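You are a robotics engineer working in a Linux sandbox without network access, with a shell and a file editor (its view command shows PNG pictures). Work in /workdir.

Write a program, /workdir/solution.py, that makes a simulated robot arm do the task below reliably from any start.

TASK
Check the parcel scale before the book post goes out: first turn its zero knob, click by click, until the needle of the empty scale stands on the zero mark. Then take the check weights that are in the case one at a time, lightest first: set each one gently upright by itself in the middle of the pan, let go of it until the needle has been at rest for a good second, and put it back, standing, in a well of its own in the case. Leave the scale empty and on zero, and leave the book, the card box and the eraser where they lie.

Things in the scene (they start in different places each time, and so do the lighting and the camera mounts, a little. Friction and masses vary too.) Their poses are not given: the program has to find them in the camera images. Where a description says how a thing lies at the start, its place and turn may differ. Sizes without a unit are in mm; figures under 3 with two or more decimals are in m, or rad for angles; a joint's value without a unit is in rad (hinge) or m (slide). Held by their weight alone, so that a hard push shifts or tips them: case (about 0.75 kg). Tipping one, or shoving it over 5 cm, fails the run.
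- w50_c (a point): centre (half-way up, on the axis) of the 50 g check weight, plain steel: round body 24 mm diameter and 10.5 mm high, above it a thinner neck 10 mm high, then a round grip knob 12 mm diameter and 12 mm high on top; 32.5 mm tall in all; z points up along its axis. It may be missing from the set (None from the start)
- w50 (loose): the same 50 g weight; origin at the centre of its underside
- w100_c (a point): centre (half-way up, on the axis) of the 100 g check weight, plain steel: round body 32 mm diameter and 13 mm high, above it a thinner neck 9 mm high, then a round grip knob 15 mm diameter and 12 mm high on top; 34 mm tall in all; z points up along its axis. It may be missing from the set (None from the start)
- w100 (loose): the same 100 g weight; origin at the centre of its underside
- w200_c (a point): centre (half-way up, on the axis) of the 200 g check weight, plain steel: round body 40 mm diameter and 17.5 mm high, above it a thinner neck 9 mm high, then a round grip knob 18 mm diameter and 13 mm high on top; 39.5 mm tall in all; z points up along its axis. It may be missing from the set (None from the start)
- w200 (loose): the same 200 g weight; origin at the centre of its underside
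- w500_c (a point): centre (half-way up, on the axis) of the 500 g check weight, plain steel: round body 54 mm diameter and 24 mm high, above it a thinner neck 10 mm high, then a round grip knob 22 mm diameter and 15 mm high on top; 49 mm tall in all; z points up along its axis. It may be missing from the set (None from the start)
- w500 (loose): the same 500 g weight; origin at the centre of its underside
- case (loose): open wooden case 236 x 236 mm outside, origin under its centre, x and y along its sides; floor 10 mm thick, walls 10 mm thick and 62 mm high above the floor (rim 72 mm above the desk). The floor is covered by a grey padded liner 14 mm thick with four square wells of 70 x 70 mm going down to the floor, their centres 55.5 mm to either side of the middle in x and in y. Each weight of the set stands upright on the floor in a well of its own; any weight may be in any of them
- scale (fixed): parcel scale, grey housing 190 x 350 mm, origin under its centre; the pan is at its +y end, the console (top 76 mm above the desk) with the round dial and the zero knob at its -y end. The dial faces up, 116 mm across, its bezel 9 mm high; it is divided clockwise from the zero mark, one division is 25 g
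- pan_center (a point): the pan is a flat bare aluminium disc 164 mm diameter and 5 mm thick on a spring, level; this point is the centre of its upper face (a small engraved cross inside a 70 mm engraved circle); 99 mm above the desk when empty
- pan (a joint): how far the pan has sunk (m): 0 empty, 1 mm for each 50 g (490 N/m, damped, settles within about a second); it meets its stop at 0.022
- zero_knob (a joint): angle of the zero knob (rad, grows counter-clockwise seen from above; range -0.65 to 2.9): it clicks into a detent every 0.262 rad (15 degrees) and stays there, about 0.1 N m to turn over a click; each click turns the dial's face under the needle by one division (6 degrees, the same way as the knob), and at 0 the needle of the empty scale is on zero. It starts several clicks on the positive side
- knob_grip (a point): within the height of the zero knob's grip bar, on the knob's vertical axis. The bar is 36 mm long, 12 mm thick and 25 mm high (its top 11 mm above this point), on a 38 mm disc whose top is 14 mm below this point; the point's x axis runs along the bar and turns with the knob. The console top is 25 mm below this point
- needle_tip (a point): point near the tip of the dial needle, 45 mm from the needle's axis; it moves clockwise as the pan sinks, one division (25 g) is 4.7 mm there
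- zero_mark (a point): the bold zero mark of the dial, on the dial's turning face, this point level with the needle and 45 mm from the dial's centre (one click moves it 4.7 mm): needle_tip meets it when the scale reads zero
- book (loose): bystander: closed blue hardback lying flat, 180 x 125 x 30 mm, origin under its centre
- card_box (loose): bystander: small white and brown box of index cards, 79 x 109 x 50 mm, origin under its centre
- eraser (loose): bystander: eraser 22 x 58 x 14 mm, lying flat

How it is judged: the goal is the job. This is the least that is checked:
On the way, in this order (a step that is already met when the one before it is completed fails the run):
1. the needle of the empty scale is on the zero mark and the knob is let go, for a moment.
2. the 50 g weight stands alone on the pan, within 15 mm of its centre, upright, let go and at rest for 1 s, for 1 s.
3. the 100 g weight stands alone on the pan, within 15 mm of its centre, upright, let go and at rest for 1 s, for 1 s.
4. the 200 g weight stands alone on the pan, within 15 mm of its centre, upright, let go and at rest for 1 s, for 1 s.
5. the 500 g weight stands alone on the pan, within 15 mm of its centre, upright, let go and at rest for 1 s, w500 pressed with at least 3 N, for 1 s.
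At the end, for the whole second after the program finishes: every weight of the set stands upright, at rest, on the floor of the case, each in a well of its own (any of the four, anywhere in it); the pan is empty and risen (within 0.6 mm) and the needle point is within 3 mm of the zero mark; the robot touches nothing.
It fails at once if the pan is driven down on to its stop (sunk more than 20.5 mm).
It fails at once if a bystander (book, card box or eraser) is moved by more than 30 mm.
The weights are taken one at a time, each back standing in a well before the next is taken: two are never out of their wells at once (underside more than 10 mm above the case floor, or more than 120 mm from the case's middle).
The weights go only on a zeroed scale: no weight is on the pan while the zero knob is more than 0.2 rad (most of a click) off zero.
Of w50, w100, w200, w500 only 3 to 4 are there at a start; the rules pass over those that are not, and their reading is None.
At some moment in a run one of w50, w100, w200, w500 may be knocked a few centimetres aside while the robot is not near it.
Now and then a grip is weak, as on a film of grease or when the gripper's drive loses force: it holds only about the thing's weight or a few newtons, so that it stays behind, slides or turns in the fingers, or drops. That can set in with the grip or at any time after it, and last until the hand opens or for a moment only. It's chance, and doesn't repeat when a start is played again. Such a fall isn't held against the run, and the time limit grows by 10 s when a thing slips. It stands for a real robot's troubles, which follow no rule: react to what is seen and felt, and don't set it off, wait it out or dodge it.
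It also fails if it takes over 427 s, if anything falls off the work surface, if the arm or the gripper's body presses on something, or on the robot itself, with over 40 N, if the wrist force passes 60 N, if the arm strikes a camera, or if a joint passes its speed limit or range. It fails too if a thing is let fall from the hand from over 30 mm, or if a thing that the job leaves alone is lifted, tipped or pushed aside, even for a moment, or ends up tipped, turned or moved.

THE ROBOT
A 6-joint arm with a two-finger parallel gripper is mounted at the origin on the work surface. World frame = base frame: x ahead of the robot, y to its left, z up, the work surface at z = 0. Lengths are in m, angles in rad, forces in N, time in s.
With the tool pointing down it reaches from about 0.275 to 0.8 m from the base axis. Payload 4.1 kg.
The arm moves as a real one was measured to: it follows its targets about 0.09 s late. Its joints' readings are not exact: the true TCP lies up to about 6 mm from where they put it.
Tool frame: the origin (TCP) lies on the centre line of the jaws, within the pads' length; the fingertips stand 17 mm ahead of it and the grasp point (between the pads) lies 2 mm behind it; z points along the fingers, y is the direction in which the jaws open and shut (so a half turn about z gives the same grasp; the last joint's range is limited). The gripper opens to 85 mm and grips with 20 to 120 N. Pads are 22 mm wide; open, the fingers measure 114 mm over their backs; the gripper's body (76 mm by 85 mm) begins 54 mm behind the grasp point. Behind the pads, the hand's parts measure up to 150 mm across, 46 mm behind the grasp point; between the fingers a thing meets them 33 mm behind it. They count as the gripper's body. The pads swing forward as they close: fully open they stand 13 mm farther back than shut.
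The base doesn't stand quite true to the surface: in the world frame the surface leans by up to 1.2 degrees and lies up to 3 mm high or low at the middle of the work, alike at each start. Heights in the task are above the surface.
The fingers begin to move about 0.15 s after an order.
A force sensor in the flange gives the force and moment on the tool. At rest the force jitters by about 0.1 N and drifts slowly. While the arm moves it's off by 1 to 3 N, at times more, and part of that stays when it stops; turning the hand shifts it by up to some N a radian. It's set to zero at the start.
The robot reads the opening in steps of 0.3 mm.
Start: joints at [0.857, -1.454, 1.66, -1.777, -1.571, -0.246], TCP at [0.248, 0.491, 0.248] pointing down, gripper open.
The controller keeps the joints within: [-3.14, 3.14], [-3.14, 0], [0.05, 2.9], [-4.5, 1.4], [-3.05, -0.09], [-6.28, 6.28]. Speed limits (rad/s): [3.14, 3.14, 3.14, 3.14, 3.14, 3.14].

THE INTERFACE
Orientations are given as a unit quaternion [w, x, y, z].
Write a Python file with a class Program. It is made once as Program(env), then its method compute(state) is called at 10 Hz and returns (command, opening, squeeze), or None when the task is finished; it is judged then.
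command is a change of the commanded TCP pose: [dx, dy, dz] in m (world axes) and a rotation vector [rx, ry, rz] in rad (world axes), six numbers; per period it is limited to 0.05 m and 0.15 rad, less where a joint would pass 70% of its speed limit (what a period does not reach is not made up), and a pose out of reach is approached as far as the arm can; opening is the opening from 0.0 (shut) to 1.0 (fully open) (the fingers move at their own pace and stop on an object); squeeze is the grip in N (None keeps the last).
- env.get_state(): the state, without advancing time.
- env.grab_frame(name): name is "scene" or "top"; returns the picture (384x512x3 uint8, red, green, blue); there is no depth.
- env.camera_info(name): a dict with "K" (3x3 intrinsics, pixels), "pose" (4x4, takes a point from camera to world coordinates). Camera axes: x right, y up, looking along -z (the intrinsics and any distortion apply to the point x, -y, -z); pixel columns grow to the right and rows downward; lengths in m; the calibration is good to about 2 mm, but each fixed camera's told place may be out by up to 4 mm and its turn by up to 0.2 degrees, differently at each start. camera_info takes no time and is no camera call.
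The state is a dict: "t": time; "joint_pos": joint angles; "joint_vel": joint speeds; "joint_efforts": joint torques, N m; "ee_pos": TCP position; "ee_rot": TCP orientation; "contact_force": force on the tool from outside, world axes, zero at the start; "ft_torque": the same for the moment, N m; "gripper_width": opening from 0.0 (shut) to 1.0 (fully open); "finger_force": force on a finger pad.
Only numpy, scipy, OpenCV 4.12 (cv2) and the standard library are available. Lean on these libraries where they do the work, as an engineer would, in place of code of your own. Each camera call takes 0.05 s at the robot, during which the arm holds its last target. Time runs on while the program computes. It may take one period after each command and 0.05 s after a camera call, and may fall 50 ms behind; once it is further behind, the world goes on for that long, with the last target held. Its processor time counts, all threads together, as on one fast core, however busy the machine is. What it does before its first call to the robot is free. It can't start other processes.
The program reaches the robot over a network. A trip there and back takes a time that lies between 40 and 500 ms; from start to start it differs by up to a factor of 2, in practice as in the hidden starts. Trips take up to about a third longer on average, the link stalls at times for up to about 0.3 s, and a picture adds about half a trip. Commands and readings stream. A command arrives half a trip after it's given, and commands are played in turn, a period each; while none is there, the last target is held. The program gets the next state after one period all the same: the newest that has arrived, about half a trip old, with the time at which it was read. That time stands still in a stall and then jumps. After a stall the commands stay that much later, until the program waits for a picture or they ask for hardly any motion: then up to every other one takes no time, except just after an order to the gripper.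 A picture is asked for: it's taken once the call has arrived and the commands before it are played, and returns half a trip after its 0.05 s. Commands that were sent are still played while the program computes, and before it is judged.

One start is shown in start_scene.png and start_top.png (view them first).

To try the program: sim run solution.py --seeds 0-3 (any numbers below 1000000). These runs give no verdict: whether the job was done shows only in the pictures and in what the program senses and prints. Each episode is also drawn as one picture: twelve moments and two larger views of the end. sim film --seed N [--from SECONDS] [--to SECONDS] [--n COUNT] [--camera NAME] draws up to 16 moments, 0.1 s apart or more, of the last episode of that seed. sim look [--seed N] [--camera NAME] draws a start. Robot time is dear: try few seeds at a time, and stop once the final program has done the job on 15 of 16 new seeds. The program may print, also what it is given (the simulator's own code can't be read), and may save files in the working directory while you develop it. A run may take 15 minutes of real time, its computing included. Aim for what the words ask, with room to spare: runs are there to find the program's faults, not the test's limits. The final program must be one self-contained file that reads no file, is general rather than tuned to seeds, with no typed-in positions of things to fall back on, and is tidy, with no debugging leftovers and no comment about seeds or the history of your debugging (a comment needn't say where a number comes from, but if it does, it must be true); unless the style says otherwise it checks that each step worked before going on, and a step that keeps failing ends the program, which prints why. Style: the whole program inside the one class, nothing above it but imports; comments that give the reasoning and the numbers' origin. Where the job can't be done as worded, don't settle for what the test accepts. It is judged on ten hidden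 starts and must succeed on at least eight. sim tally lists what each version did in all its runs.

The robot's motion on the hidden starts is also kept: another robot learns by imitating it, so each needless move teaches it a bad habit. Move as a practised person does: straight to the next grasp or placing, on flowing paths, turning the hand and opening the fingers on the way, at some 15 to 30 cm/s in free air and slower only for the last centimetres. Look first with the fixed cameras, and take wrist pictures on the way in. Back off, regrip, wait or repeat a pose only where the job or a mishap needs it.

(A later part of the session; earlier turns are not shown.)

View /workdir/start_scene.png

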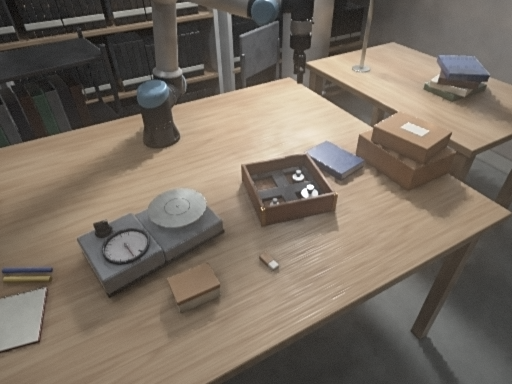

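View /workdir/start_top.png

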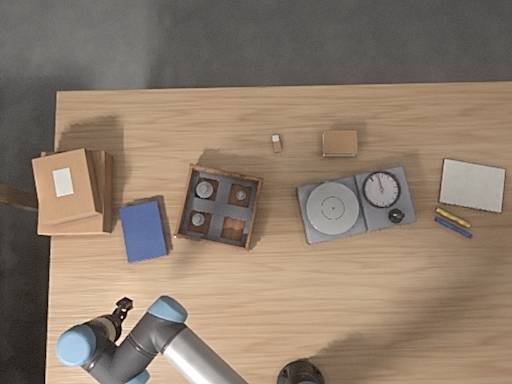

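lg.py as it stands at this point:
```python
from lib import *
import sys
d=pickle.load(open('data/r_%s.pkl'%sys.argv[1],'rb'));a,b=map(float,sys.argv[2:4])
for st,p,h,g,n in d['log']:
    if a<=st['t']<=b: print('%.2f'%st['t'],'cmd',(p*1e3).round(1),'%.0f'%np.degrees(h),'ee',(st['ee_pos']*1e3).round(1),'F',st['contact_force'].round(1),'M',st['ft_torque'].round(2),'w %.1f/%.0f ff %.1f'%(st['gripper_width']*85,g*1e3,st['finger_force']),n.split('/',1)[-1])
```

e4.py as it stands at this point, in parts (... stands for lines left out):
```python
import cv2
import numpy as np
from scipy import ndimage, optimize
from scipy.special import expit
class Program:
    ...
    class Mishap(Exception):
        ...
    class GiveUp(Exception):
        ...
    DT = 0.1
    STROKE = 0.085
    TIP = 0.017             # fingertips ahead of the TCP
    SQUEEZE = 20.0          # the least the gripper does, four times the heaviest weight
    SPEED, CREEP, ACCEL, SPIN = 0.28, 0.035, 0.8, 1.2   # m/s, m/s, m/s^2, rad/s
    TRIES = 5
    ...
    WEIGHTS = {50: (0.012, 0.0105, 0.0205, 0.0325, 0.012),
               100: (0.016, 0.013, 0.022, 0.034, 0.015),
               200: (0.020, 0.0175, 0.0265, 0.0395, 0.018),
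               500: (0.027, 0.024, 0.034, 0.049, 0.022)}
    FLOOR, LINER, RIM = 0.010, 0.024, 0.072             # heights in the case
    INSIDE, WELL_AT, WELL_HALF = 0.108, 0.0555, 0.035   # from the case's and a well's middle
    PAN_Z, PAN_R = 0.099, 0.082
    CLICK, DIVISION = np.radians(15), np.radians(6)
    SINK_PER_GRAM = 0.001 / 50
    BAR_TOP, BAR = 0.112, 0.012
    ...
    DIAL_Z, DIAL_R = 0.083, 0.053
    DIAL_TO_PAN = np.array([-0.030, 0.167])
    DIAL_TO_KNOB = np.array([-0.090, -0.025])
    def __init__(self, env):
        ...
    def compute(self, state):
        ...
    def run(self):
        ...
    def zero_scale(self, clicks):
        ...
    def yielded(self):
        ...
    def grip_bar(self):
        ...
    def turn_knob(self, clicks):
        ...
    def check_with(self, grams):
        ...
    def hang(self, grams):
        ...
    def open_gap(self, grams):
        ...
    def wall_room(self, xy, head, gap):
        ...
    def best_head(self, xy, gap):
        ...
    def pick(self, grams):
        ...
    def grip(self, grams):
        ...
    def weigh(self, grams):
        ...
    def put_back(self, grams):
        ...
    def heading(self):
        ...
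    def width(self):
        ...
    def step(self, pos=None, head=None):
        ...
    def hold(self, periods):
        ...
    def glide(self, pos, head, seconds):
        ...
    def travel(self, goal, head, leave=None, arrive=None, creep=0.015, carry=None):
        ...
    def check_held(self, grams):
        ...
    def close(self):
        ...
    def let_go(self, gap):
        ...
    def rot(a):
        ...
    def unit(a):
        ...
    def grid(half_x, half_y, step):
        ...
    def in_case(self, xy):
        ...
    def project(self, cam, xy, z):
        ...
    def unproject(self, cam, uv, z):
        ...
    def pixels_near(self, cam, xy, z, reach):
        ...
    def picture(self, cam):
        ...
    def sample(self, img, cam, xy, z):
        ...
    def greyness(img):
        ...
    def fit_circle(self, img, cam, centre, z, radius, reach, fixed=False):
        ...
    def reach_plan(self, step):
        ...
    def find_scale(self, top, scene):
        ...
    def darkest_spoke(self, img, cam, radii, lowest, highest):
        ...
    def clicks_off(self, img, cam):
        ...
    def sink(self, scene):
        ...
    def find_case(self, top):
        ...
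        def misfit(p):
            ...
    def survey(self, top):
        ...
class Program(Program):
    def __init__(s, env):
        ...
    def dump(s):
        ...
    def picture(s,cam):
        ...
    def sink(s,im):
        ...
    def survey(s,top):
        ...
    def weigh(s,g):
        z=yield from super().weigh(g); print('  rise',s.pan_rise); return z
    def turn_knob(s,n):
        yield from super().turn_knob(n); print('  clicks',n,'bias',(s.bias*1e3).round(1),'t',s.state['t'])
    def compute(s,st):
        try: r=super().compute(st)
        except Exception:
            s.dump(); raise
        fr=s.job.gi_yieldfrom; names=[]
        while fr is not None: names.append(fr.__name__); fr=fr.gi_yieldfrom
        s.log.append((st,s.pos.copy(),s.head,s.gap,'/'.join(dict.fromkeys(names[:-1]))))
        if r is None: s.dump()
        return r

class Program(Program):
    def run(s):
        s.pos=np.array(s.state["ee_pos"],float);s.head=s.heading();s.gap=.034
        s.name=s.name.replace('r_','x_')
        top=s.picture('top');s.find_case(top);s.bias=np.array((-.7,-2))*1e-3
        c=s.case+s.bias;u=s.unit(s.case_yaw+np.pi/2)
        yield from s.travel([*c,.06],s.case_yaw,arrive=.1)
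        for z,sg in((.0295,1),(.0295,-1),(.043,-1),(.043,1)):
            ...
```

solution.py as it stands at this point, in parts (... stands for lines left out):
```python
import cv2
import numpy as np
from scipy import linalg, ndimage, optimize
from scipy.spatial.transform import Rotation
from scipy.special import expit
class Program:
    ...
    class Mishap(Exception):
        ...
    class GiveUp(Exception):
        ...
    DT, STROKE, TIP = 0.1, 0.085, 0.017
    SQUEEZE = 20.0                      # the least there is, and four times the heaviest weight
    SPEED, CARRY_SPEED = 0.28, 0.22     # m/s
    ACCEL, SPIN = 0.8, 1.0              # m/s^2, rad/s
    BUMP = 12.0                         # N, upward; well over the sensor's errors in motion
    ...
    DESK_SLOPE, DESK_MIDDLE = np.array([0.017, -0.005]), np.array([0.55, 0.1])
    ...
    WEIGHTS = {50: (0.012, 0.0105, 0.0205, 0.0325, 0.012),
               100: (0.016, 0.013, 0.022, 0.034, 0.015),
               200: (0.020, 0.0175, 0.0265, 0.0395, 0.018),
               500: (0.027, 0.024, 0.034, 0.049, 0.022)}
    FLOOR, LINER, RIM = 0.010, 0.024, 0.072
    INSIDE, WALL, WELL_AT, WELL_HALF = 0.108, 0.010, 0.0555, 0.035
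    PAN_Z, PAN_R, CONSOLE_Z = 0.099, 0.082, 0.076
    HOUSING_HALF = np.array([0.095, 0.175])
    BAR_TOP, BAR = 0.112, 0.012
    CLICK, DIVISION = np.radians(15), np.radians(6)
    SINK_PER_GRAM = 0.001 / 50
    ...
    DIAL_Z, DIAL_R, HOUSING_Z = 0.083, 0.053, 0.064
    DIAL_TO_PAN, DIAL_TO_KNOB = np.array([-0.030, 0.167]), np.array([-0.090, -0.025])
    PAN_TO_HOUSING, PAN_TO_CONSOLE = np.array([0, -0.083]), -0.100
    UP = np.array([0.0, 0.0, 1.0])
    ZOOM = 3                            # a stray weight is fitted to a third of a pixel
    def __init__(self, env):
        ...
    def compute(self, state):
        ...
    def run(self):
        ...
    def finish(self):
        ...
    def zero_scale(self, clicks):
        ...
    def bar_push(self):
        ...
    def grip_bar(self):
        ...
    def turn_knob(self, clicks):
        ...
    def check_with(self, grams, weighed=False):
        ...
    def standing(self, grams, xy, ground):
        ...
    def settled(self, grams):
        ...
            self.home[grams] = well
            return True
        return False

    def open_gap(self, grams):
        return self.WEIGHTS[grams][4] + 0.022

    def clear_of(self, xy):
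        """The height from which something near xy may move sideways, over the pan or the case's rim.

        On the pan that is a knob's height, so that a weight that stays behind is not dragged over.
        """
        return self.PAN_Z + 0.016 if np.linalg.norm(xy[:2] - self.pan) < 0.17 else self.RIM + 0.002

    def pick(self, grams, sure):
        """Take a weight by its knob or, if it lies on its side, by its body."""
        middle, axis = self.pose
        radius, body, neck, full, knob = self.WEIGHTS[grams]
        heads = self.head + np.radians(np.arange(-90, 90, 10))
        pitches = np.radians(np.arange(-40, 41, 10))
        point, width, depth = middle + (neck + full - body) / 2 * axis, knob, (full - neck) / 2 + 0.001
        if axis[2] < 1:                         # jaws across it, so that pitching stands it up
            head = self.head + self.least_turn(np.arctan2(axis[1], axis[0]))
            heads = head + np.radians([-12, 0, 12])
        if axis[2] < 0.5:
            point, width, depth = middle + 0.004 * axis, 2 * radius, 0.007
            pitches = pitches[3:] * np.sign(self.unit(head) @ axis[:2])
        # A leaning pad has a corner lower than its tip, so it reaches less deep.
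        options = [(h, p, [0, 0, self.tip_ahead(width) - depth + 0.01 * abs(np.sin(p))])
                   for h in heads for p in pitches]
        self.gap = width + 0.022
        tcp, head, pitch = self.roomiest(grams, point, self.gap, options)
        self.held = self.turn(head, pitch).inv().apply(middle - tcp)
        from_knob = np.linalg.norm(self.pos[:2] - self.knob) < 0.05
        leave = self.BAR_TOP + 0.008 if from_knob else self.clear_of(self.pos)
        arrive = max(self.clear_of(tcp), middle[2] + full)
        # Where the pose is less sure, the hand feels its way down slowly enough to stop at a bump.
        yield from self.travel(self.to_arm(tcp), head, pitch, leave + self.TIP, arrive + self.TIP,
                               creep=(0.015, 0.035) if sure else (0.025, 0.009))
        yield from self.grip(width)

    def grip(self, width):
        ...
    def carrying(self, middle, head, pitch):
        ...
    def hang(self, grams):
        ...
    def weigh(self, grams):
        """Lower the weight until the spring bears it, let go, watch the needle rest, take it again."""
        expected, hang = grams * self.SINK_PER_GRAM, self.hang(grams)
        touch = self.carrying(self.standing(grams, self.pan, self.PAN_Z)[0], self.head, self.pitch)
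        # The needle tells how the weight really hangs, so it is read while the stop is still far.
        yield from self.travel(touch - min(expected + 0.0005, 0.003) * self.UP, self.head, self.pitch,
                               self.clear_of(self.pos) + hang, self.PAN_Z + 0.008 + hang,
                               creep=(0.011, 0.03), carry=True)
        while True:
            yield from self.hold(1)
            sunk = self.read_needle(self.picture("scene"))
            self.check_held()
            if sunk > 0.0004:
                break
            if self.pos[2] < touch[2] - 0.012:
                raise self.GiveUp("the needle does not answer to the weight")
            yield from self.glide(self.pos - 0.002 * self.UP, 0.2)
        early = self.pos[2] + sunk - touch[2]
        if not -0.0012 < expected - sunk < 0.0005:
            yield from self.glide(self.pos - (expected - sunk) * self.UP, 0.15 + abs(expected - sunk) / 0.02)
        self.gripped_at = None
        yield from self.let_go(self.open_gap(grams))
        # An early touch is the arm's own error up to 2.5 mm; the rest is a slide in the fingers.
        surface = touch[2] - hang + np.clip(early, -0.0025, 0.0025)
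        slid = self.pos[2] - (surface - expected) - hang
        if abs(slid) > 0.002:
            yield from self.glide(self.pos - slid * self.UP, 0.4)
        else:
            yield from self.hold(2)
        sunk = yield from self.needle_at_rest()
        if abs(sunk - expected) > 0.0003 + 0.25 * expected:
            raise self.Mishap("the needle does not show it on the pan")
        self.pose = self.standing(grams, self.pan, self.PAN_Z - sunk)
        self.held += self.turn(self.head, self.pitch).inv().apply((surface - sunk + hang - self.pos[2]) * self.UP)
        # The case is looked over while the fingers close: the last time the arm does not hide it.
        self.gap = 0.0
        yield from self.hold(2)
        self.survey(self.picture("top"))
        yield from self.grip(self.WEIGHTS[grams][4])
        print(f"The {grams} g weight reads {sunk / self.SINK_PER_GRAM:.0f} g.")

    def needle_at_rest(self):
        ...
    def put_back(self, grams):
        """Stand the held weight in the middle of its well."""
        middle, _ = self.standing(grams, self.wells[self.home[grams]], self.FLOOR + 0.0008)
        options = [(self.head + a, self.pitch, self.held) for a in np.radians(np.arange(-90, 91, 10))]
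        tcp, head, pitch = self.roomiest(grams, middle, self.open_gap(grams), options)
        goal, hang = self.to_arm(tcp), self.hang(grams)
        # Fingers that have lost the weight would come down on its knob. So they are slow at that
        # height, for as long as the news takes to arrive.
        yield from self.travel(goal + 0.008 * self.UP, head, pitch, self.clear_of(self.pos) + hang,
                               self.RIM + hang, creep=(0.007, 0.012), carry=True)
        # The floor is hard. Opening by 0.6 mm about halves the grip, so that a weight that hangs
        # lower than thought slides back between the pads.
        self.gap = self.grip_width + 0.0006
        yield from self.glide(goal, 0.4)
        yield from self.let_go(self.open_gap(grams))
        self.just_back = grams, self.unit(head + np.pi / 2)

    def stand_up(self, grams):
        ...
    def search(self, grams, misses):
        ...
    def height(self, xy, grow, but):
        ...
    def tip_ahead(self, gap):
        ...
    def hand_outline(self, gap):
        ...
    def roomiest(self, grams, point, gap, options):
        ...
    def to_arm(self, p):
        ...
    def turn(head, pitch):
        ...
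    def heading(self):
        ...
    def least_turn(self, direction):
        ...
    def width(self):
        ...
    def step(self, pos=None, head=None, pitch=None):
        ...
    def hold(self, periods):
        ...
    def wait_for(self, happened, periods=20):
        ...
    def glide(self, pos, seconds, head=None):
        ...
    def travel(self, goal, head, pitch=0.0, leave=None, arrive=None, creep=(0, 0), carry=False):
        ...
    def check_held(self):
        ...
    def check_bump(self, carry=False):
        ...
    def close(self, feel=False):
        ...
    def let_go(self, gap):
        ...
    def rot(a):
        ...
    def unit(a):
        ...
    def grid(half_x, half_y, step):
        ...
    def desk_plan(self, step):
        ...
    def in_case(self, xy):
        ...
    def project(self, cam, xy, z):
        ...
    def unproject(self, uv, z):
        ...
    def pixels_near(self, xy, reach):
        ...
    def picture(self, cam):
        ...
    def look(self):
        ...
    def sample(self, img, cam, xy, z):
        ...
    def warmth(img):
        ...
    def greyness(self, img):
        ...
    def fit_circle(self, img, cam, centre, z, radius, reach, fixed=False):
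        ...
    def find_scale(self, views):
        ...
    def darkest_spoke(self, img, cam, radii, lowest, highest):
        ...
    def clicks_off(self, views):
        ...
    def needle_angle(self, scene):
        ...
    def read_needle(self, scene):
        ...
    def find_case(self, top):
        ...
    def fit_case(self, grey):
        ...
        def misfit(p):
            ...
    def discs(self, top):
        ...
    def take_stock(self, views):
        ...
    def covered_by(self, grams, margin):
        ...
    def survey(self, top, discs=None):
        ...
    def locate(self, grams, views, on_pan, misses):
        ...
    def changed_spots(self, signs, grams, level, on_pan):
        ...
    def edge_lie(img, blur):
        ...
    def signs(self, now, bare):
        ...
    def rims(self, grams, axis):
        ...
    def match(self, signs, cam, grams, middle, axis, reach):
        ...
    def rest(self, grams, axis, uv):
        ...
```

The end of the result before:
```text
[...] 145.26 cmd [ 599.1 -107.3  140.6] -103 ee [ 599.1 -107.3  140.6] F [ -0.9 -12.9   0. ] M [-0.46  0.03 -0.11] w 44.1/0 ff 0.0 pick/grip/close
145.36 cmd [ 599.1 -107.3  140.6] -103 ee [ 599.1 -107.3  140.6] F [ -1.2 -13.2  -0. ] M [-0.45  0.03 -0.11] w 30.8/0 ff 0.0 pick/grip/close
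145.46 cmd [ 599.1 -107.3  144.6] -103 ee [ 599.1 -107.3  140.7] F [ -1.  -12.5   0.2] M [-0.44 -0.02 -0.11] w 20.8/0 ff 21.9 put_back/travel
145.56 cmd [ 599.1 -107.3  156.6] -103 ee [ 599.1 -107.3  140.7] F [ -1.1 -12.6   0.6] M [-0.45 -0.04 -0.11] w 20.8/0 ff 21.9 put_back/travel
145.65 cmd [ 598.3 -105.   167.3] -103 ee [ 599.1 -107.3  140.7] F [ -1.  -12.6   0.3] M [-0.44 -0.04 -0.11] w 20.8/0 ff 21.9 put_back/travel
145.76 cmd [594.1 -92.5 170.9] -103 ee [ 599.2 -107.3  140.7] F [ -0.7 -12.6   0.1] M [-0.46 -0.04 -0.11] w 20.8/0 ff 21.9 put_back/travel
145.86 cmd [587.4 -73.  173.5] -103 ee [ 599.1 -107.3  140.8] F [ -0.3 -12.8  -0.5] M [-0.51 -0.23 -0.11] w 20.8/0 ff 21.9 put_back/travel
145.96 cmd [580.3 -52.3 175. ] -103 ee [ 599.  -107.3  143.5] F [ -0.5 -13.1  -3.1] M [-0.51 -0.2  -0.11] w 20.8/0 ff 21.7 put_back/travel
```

```bash
cd /workdir; python3 - <<'E'
s=open('/workdir/solution.py').read()
def R(a,b):
    global s
    assert s.count(a)==1,a
    s=s.replace(a,b)
R('''        # Fingers that have lost the weight would come down on its knob. So they are slow at that
        # height, for as long as the news takes to arrive.
        yield from self.travel(goal + 0.008 * self.UP, head, pitch, self.clear_of(self.pos) + hang,
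                               self.RIM + hang, creep=(0.007, 0.012), carry=True)
''','''        # Fingers that have lost the weight would come down hard on its knob, and the news takes
        # half a second. So they go no lower than that until it is known to be still in them.
        check = goal + (self.overlap(grams) - 0.002) * self.UP
        yield from self.travel(check, head, pitch, self.clear_of(self.pos) + hang, self.RIM + hang, carry=True)
        yield from self.wait_for(lambda: self.state["ee_pos"][2] < check[2] + 0.002
                                 or self.state["contact_force"][2] > self.BUMP)
        self.check_held()
        yield from self.check_bump(carry=True)
''')
R("        yield from self.glide(goal, 0.4)\n","        yield from self.glide(goal, 0.5)\n")
R('''        # The needle tells how the weight really hangs, so it is read while the stop is still far.
        yield from self.travel(touch - min(expected + 0.0005, 0.003) * self.UP, self.head, self.pitch,
''','''        # The needle tells how the weight really hangs. It is read at a depth at which even fingers
        # that had lost the weight, and came down on its knob, would not drive the pan past 18 mm.
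        first = min(expected + 0.0003, 0.018 - self.overlap(grams))
        yield from self.travel(touch - first * self.UP, self.head, self.pitch,
''')
R('''    def clear_of(self, xy):''','''    def overlap(self, grams):
        """How far the fingertips reach below a weight's top: all of its knob and 1 mm more."""
        return self.WEIGHTS[grams][3] - self.WEIGHTS[grams][2] + 0.001

    def clear_of(self, xy):''')
R("knob, (full - neck) / 2 + 0.001","knob, self.overlap(grams) - (full - neck) / 2")
open('/workdir/solution.py','w').write(s)
s=open('/workdir/inj.py').read()
s=s.replace("s.left=4","s.left=1").replace("+.005)","+.008)")
s=s[:s.index("PLANS={")]+'''    def turn_knob(s,n):
        if not hasattr(s,'kn'): s.kn=1; n+=KN[s.name[7:13]]
        yield from super().turn_knob(n)
    def take_stock(s,v):
        super().take_stock(v); s.corner=CORNER[s.name[7:13]]
    def pick(s,g,sure):
        if g in s.corner:      # shove it into the outer corner first
            s.corner.remove(g); w=s.wells[s.home[g]]; sg=np.sign(s.in_case(w))
            c=w+s.rot(s.case_yaw)@(sg*(.035-s.WEIGHTS[g][0]-.0035))
            mid=s.standing(g,c,s.FLOOR+.001)[0]; d=c-w; h=s.head+s.least_turn(np.arctan2(d[1],d[0])); p=-np.sign(s.unit(h)@d)*np.radians(35)
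            ro=s.roomiest; s.roomiest=lambda g_,pt,gap,op:ro(g_,pt,gap,[(h,p,[o for o in op if abs(abs(o[1])-np.radians(40))<.01][0][2])])
            yield from super().pick(g,sure); del s.roomiest
            t=s.carrying(mid,h,p); yield from s.glide(s.pos+[0,0,.002],.3); yield from s.glide(t,1.); yield from s.let_go(s.WEIGHTS[g][4]+.008)
            yield from s.travel([*s.pan,.18],s.head,leave=.1); s.survey(s.picture('top')); s.pose=s.standing(g,s.places[g],s.FLOOR)
        yield from super().pick(g,sure)
        print('  picked',g,np.degrees([s.head,s.pitch]).round())
KN={'384785':-1,'371542':1}
CORNER={'384785':[],'371542':[50,200]}
PLANS={'384785':[(50,'weigh','lift',0),(100,'put_back','down',.068),(200,'put_back','down',.095),(500,'put_back','down',.085)],'371542':[(500,'weigh','from',.225)]}
'''
open('/workdir/inj.py','w').write(s)
E
cat solution.py devtail.py inj.py > dev.py; sim run dev.py --seeds 2,3 2>&1 | cut -c1-200
```

```text
seed 2: ran (104.47 s, 4.15 s of it while the program computed)
  peaks (forces smoothed over 0.04 s; joint_speed as a share of its limit): {'wrist_N': 16.34, 'joint_speed': 0.37}
  printed:
    data/r_371542.pkl
    The dial is still -1 clicks off zero.
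      t=16.2 {50: [-3.0, 1.6], 100: [5.9, 0.7], 200: [-1.9, 0.3], 500: [-2.8, 2.6]} case [592.7 198.5] bias [-5.5 -4.7] head -11 pitch 0
      t=24.5 {50: [-18.7, 22.5], 100: [6.8, 0.8], 200: [-2.0, 0.7], 500: [-2.8, 2.9]} case [592.7 198.4] bias [-5.5 -4.7] head -60 pitch 0
      picked 50 [-50.  20.]
      t=35.5 {100: [6.8, 0.6], 200: [-2.0, 0.7], 500: [-2.8, 2.7]} case [592.7 198.6] bias [-5.5 -4.7] head -50 pitch 20
    The 50 g weight reads 50 g.
      picked 100 [-50.   0.]
      t=48.9 {50: [-1.6, -4.8], 200: [-2.1, 0.6], 500: [-2.9, 2.8]} case [592.7 198.5] bias [-3.2 -2.8] head -50 pitch 0
    The 100 g weight reads 104 g.
      t=60.4 {50: [-1.9, -6.8], 100: [2.1, 0.6], 200: [13.2, 8.2], 500: [-6.4, 9.7]} case [590.7 200.4] bias [-4.3 -3.7] head 30 pitch 0
      picked 200 [30.  0.]
      t=70.9 {50: [-2.2, -6.9], 100: [1.8, 0.6], 500: [-6.6, 9.6]} case [591.  200.6] bias [-4.3 -3.7] head 30 pitch 0
    The 200 g weight reads 206 g.
      picked 500 [20.  0.]
      INJECT (500, 'weigh', 'from', 0.225) t=78.7
    The 500 g weight: it slipped from the fingers.
      t=81.8 {50: [-1.5, -5.3], 100: [2.1, 0.8], 200: [0.2, 1.0]} case [590.8 200.6] bias [-4.  -4.2] head 20 pitch 0
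      t=81.8 located True (array([573.4, -72.3, 101. ]), array([0., 0., 1.]))
      picked 500 [20.  0.]
      t=96.9 {50: [-2.2, -7.1], 100: [1.9, 0.6], 200: [0.4, 1.1]} case [590.8 200.6] bias [-4.  -4.2] head 20 pitch 0
    The 500 g weight reads 500 g.
      t=102.9 {50: [-1.7, -5.3], 100: [1.9, 0.5], 200: [0.2, 1.2], 500: [-2.6, -1.6]} case [590.8 200.8] bias [-4.1 -3.8] head 20 pitch 0
    Done: the weights are in their wells and the empty scale is on zero.
seed 3: ran (99.69 s, 3.76 s of it while the program computed)
  peaks (forces smoothed over 0.04 s; joint_speed as a share of its limit): {'wrist_N': 23.63, 'joint_speed': 0.25}
  printed:
    data/r_384785.pkl
    The dial is still 1 clicks off zero.
      t=16.5 {50: [-4.8, 6.1], 100: [-2.7, 2.7], 200: [-1.4, 0.9], 500: [-6.2, 9.6]} case [498.7 281. ] bias [-0.6 -1.9] head 1 pitch 0
      picked 50 [1. 0.]
      INJECT (50, 'weigh', 'lift', 0) t=20.6
    The 50 g weight: it slipped from the fingers.
      picked 50 [1. 0.]
      t=31.5 {100: [-2.8, 2.6], 200: [-1.3, 0.8], 500: [-5.6, 6.3]} case [498.8 281.1] bias [-0.6 -1.9] head 1 pitch 0
    The 50 g weight reads 58 g.
      picked 100 [1. 0.]
      t=45.6 {50: [-0.4, -5.3], 200: [-1.0, 0.3], 500: [-7.4, 9.4]} case [497.6 285.2] bias [-0.7  1.8] head 1 pitch 0
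    The 100 g weight reads 110 g.
    The 100 g weight: it slipped from the fingers.
      picked 100 [1. 0.]
    The 100 g weight: it slipped from the fingers.
      picked 100 [1. 0.]
      INJECT (100, 'put_back', 'down', 0.068) t=53.1
      picked 200 [1. 0.]
      t=65.8 {50: [-0.9, -5.1], 100: [-1.9, 1.8], 500: [-7.5, 9.2]} case [497.6 285.2] bias [-0.7  0.5] head 1 pitch 0
    The 200 g weight reads 219 g.
      INJECT (200, 'put_back', 'down', 0.095) t=68.5
    The 200 g weight: it slipped from the fingers.
      t=73.8 {50: [-0.2, -5.3], 100: [-2.1, 2.0], 200: [-5.0, 0.3], 500: [-7.5, 9.4]} case [497.6 285.2] bias [-0.7  0.5] head 1 pitch 0
      t=73.8 located False (array([448.2, 351.8,  19. ]), array([0., 0., 1.]))
      picked 500 [1. 0.]
      t=90.4 {50: [-0.9, -5.2], 100: [-2.2, 1.5], 200: [-4.5, 0.2]} case [497.5 285.4] bias [-0.7  0.5] head 1 pitch 0
    The 500 g weight reads 519 g.
      INJECT (500, 'put_back', 'down', 0.085) t=93.0
      t=98.1 {50: [-0.4, -5.4], 100: [-2.3, 1.8], 200: [-4.9, 0.3], 500: [-4.7, 0.1]} case [497.5 285.4] bias [-0.7  0.4] head 1 pitch 0
    Done: the weights are in their wells and the empty scale is on zero.
seed 2 drawn, picture: /workdir/pics/film_44_2.png
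seed 3 drawn, picture: /workdir/pics/film_44_3.png
2 run
```

```bash
cd /workdir; python3 lg.py 384785 45.4 51.4 | cut -c1-170 | grep -v "w 37.0"; cat > sl.py <<'E'
import pickle,glob,numpy as np
for f in sorted(glob.glob('data/r_*.pkl')):
    L=pickle.load(open(f,'rb'))['log'];o=[]
    for i in range(1,len(L)-22):
        n=L[i][4]
        if n.endswith(('put_back/travel','weigh/travel')) and L[i-1][4]!=n:
            ff=[l[0]['finger_force'] for l in L[i+3:i+20]]
            o.append('%s%.0f:%.0f/%.0f'%('P' if L[i][1][1]<0 else 'W',L[i+3][0]['gripper_width']*85,ff[0],min(ff)))
    print(f,*o)
E
python3 sl.py
```

```text
45.81 cmd [ 545.9 -112.5  150.8] 1 ee [ 545.9 -112.5  135.6] F [ 0.4 -1.  -0.2] M [-0.01 -0.01 -0.01] w 14.6/0 ff 3.7 put_back/travel
45.91 cmd [ 545.8 -105.4  157.2] 1 ee [ 545.9 -112.5  135.6] F [ 0.3 -1.1 -0.1] M [-0.02 -0.   -0.01] w 14.6/0 ff 2.6 put_back/travel
46.01 cmd [545.6 -88.8 160.5] 1 ee [ 545.9 -112.5  135.6] F [ 0.3 -1.2 -0.2] M [-0.02 -0.01 -0.01] w 14.6/0 ff 2.6 put_back/travel
46.11 cmd [545.3 -67.  162.6] 1 ee [ 545.9 -112.5  135.6] F [ 0.6 -1.1 -0.4] M [-0.02 -0.02 -0.01] w 14.6/0 ff 2.6 put_back/travel
46.20 cmd [545.  -45.2 163.7] 1 ee [ 545.8 -112.5  137.1] F [ 0.3 -1.2 -0.6] M [-0.04 -0.01 -0.01] w 14.6/0 ff 2.6 put_back/travel
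46.31 cmd [544.8 -23.3 164.2] 1 ee [ 545.7 -112.4  144.4] F [ 0.2 -1.2 -1.3] M [-0.01  0.01 -0.01] w 14.6/0 ff 2.4 put_back/travel
46.41 cmd [544.8 -24.2 167.6] 1 ee [ 545.9 -109.2  153.1] F [ 0.6 -2.1 -0.2] M [-0.11 -0.01 -0.01] w 8.1/37 ff 0.0 pick/travel
46.51 cmd [544.9 -32.5 173.9] 1 ee [545.8 -98.1 158.4] F [-0.2 -2.6 -0.6] M [-0.12 -0.   -0.01] w 0.0/37 ff 0.0 pick/travel
46.61 cmd [545.1 -49.9 177.7] 1 ee [545.6 -79.6 161.3] F [ 0.7 -2.  -0.3] M [-0.07 -0.02 -0.01] w 0.0/37 ff 0.0 pick/travel
46.71 cmd [545.4 -74.4 177.2] 1 ee [545.4 -58.1 163. ] F [-0.  -1.6 -0.7] M [-0.04 -0.01 -0.01] w 0.0/37 ff 0.0 pick/travel
46.80 cmd [545.6 -96.1 171. ] 1 ee [545.1 -38.  163.9] F [ 0.3 -1.1 -0.5] M [-0.03 -0.02 -0.01] w 0.0/37 ff 0.0 pick/travel
46.91 cmd [ 545.8 -107.4  160.6] 1 ee [544.8 -24.9 165.8] F [ 0.5 -0.  -0.8] M [ 0.16  0.   -0.01] w 0.0/37 ff 0.0 pick/travel
47.01 cmd [ 545.8 -108.8  151.8] 1 ee [544.8 -28.  170.4] F [ 0.  -0.4 -0.6] M [ 0.07 -0.   -0.01] w 9.4/37 ff 0.0 pick/travel
47.11 cmd [ 545.8 -108.8  148.1] 1 ee [545.1 -40.1 175.4] F [ 0.1 -0.9 -0.9] M [ 0.06 -0.   -0.01] w 24.3/37 ff 0.0 pick/travel
47.21 cmd [ 545.8 -108.8  144.8] 1 ee [545.5 -60.3 177.4] F [ 0.9 -1.   0.2] M [ 0.03 -0.   -0.01] w 36.7/37 ff 0.0 pick/travel
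48.21 cmd [ 545.8 -108.8  135.7] 1 ee [ 545.8 -108.8  135.7] F [ 0.8 -1.4 -0.6] M [-0.02 -0.01 -0.01] w 27.6/0 ff 0.0 pick/grip/close
48.31 cmd [ 545.8 -108.8  139.6] 1 ee [ 545.8 -108.8  135.7] F [ 0.3 -1.  -0.6] M [ 0.03 -0.02 -0.02] w 13.6/0 ff 21.8 put_back/travel
48.41 cmd [ 545.8 -108.8  150.8] 1 ee [ 545.8 -108.8  135.7] F [ 0.3 -1.4  0. ] M [-0.03 -0.01 -0.01] w 13.6/0 ff 21.2 put_back/travel
48.51 cmd [ 545.7 -102.3  157.5] 1 ee [ 545.8 -108.8  135.7] F [ 0.2 -1.4 -0.2] M [-0.03 -0.01 -0.01] w 13.6/0 ff 21.2 put_back/travel
48.61 cmd [545.5 -86.2 160.8] 1 ee [ 545.8 -108.8  135.7] F [ 0.4 -1.  -0.3] M [-0.02 -0.01 -0.01] w 14.3/0 ff 7.6 put_back/travel
48.71 cmd [545.2 -64.7 163. ] 1 ee [ 545.8 -108.8  135.7] F [ 0.3 -1.4 -0.1] M [-0.04 -0.03 -0.01] w 14.3/0 ff 7.6 put_back/travel
48.80 cmd [545.  -43.  164.2] 1 ee [ 545.7 -108.7  137.2] F [ 0.4 -1.1 -1.4] M [-0.04 -0.01 -0.01] w 14.3/0 ff 7.5 put_back/travel
48.90 cmd [544.7 -21.2 164.7] 1 ee [ 545.6 -108.7  143.6] F [ 0.2 -0.9 -1.6] M [-0.01 -0.01 -0.01] w 14.3/0 ff 5.5 put_back/travel
49.01 cmd [544.7 -22.1 168.2] 1 ee [ 545.8 -106.2  152.8] F [ 0.4 -2.3 -0.6] M [-0.09 -0.02 -0.01] w 8.8/37 ff 0.0 pick/travel
49.10 cmd [544.8 -30.8 174.4] 1 ee [545.8 -97.6 158. ] F [-0.1 -3.  -0.8] M [-0.14 -0.01 -0.01] w 0.0/37 ff 0.0 pick/travel
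49.21 cmd [545.  -48.6 178.2] 1 ee [545.6 -78.8 161.4] F [ 1.  -2.5 -0.4] M [-0.08 -0.02 -0.02] w 0.0/37 ff 0.0 pick/travel
49.31 cmd [545.4 -73.6 177.5] 1 ee [545.4 -57.6 163.3] F [ 0.5 -1.6  0.5] M [-0.04 -0.01 -0.01] w 0.0/37 ff 0.0 pick/travel
49.41 cmd [545.6 -95.8 171.2] 1 ee [545.1 -35.9 164.3] F [ 1.4 -0.9  0. ] M [-0.04 -0.02 -0.01] w 0.0/37 ff 0.0 pick/travel
49.51 cmd [ 545.8 -107.3  160.7] 1 ee [544.7 -23.1 166.1] F [ 0.1  0.3 -0.6] M [ 0.15  0.01 -0.01] w 0.0/37 ff 0.0 pick/travel
49.61 cmd [ 545.8 -108.8  151.9] 1 ee [544.7 -25.5 170.4] F [ 0.2 -0.6 -0.1] M [ 0.06 -0.01 -0.01] w 8.4/37 ff 0.0 pick/travel
49.71 cmd [ 545.8 -108.8  148.3] 1 ee [545.  -37.2 175.6] F [ 0.3 -0.6 -0.1] M [ 0.06 -0.02 -0.01] w 23.0/37 ff 0.0 pick/travel
49.81 cmd [ 545.8 -108.8  145. ] 1 ee [545.5 -57.2 177.8] F [ 0.4 -1.6 -0.2] M [ 0.04 -0.02 -0.01] w 36.7/37 ff 0.0 pick/travel
50.80 cmd [ 545.8 -108.8  135.7] 1 ee [ 545.8 -108.8  135.7] F [ 0.4 -1.4  0.1] M [-0.03 -0.01 -0.01] w 29.9/0 ff 0.0 pick/grip/close
50.91 cmd [ 545.8 -108.8  135.7] 1 ee [ 545.8 -108.8  135.7] F [ 0.1 -3.7 -0. ] M [-0.42  0.03 -0.01] w 14.0/0 ff 13.5 pick/grip/close
51.01 cmd [ 545.8 -108.8  139.6] 1 ee [ 545.8 -108.8  135.7] F [ 0.5 -1.3  0.3] M [-0.02 -0.   -0.01] w 13.6/0 ff 21.2 put_back/travel
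51.11 cmd [ 545.8 -108.8  150.8] 1 ee [ 545.8 -108.8  135.7] F [ 0.2 -1.2  0.1] M [-0.02  0.   -0.01] w 13.6/0 ff 21.2 put_back/travel
51.21 cmd [ 545.7 -102.3  157.5] 1 ee [ 545.8 -108.8  135.7] F [ 0.7 -0.7  0.2] M [-0.03  0.   -0.01] w 13.6/0 ff 21.2 put_back/travel
51.31 cmd [545.5 -86.2 160.8] 1 ee [ 545.8 -108.8  135.7] F [ 0.3 -1.  -0.1] M [-0.03 -0.   -0.01] w 13.6/0 ff 21.2 put_back/travel
data/r_359419.pkl W14:21/21 P14:21/21 W17:21/20 P17:21/21 W21:21/20 P21:22/22
data/r_361906.pkl W10:21/21 P10:22/22 W14:21/21 P14:21/21 W17:21/21 P17:22/21 W21:21/21 P21:22/22
data/r_362496.pkl W11:21/21 P10:21/21 W14:21/20 P14:21/21 W17:21/20 P17:21/21
data/r_370933.pkl W11:21/21 P12:2/0 P10:21/21 W14:21/20 P14:21/21 W17:21/21 P17:21/21 W21:21/21 P21:22/22
data/r_371542.pkl W10:21/21 P10:22/22 W14:21/21 P14:21/21 W17:21/21 P17:21/21 W21:21/20 P21:22/22 P21:22/22
data/r_377231.pkl W11:21/0 W10:21/21 P10:21/21 W14:21/0 W14:21/21 P14:21/21 W17:21/0 P17:21/0 P17:22/21 W21:21/20 P21:22/0 P21:22/0 P21:22/0 P21:22/21
data/r_384785.pkl W11:21/0 W11:21/21 P10:21/21 W14:21/21 P15:3/0 P14:8/0 P14:21/21 W17:21/21 P17:21/21 W21:21/20 P21:22/22
data/r_398968.pkl W11:21/21 P10:21/21 W17:21/20 P17:21/20 W21:21/20 P21:22/22
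```

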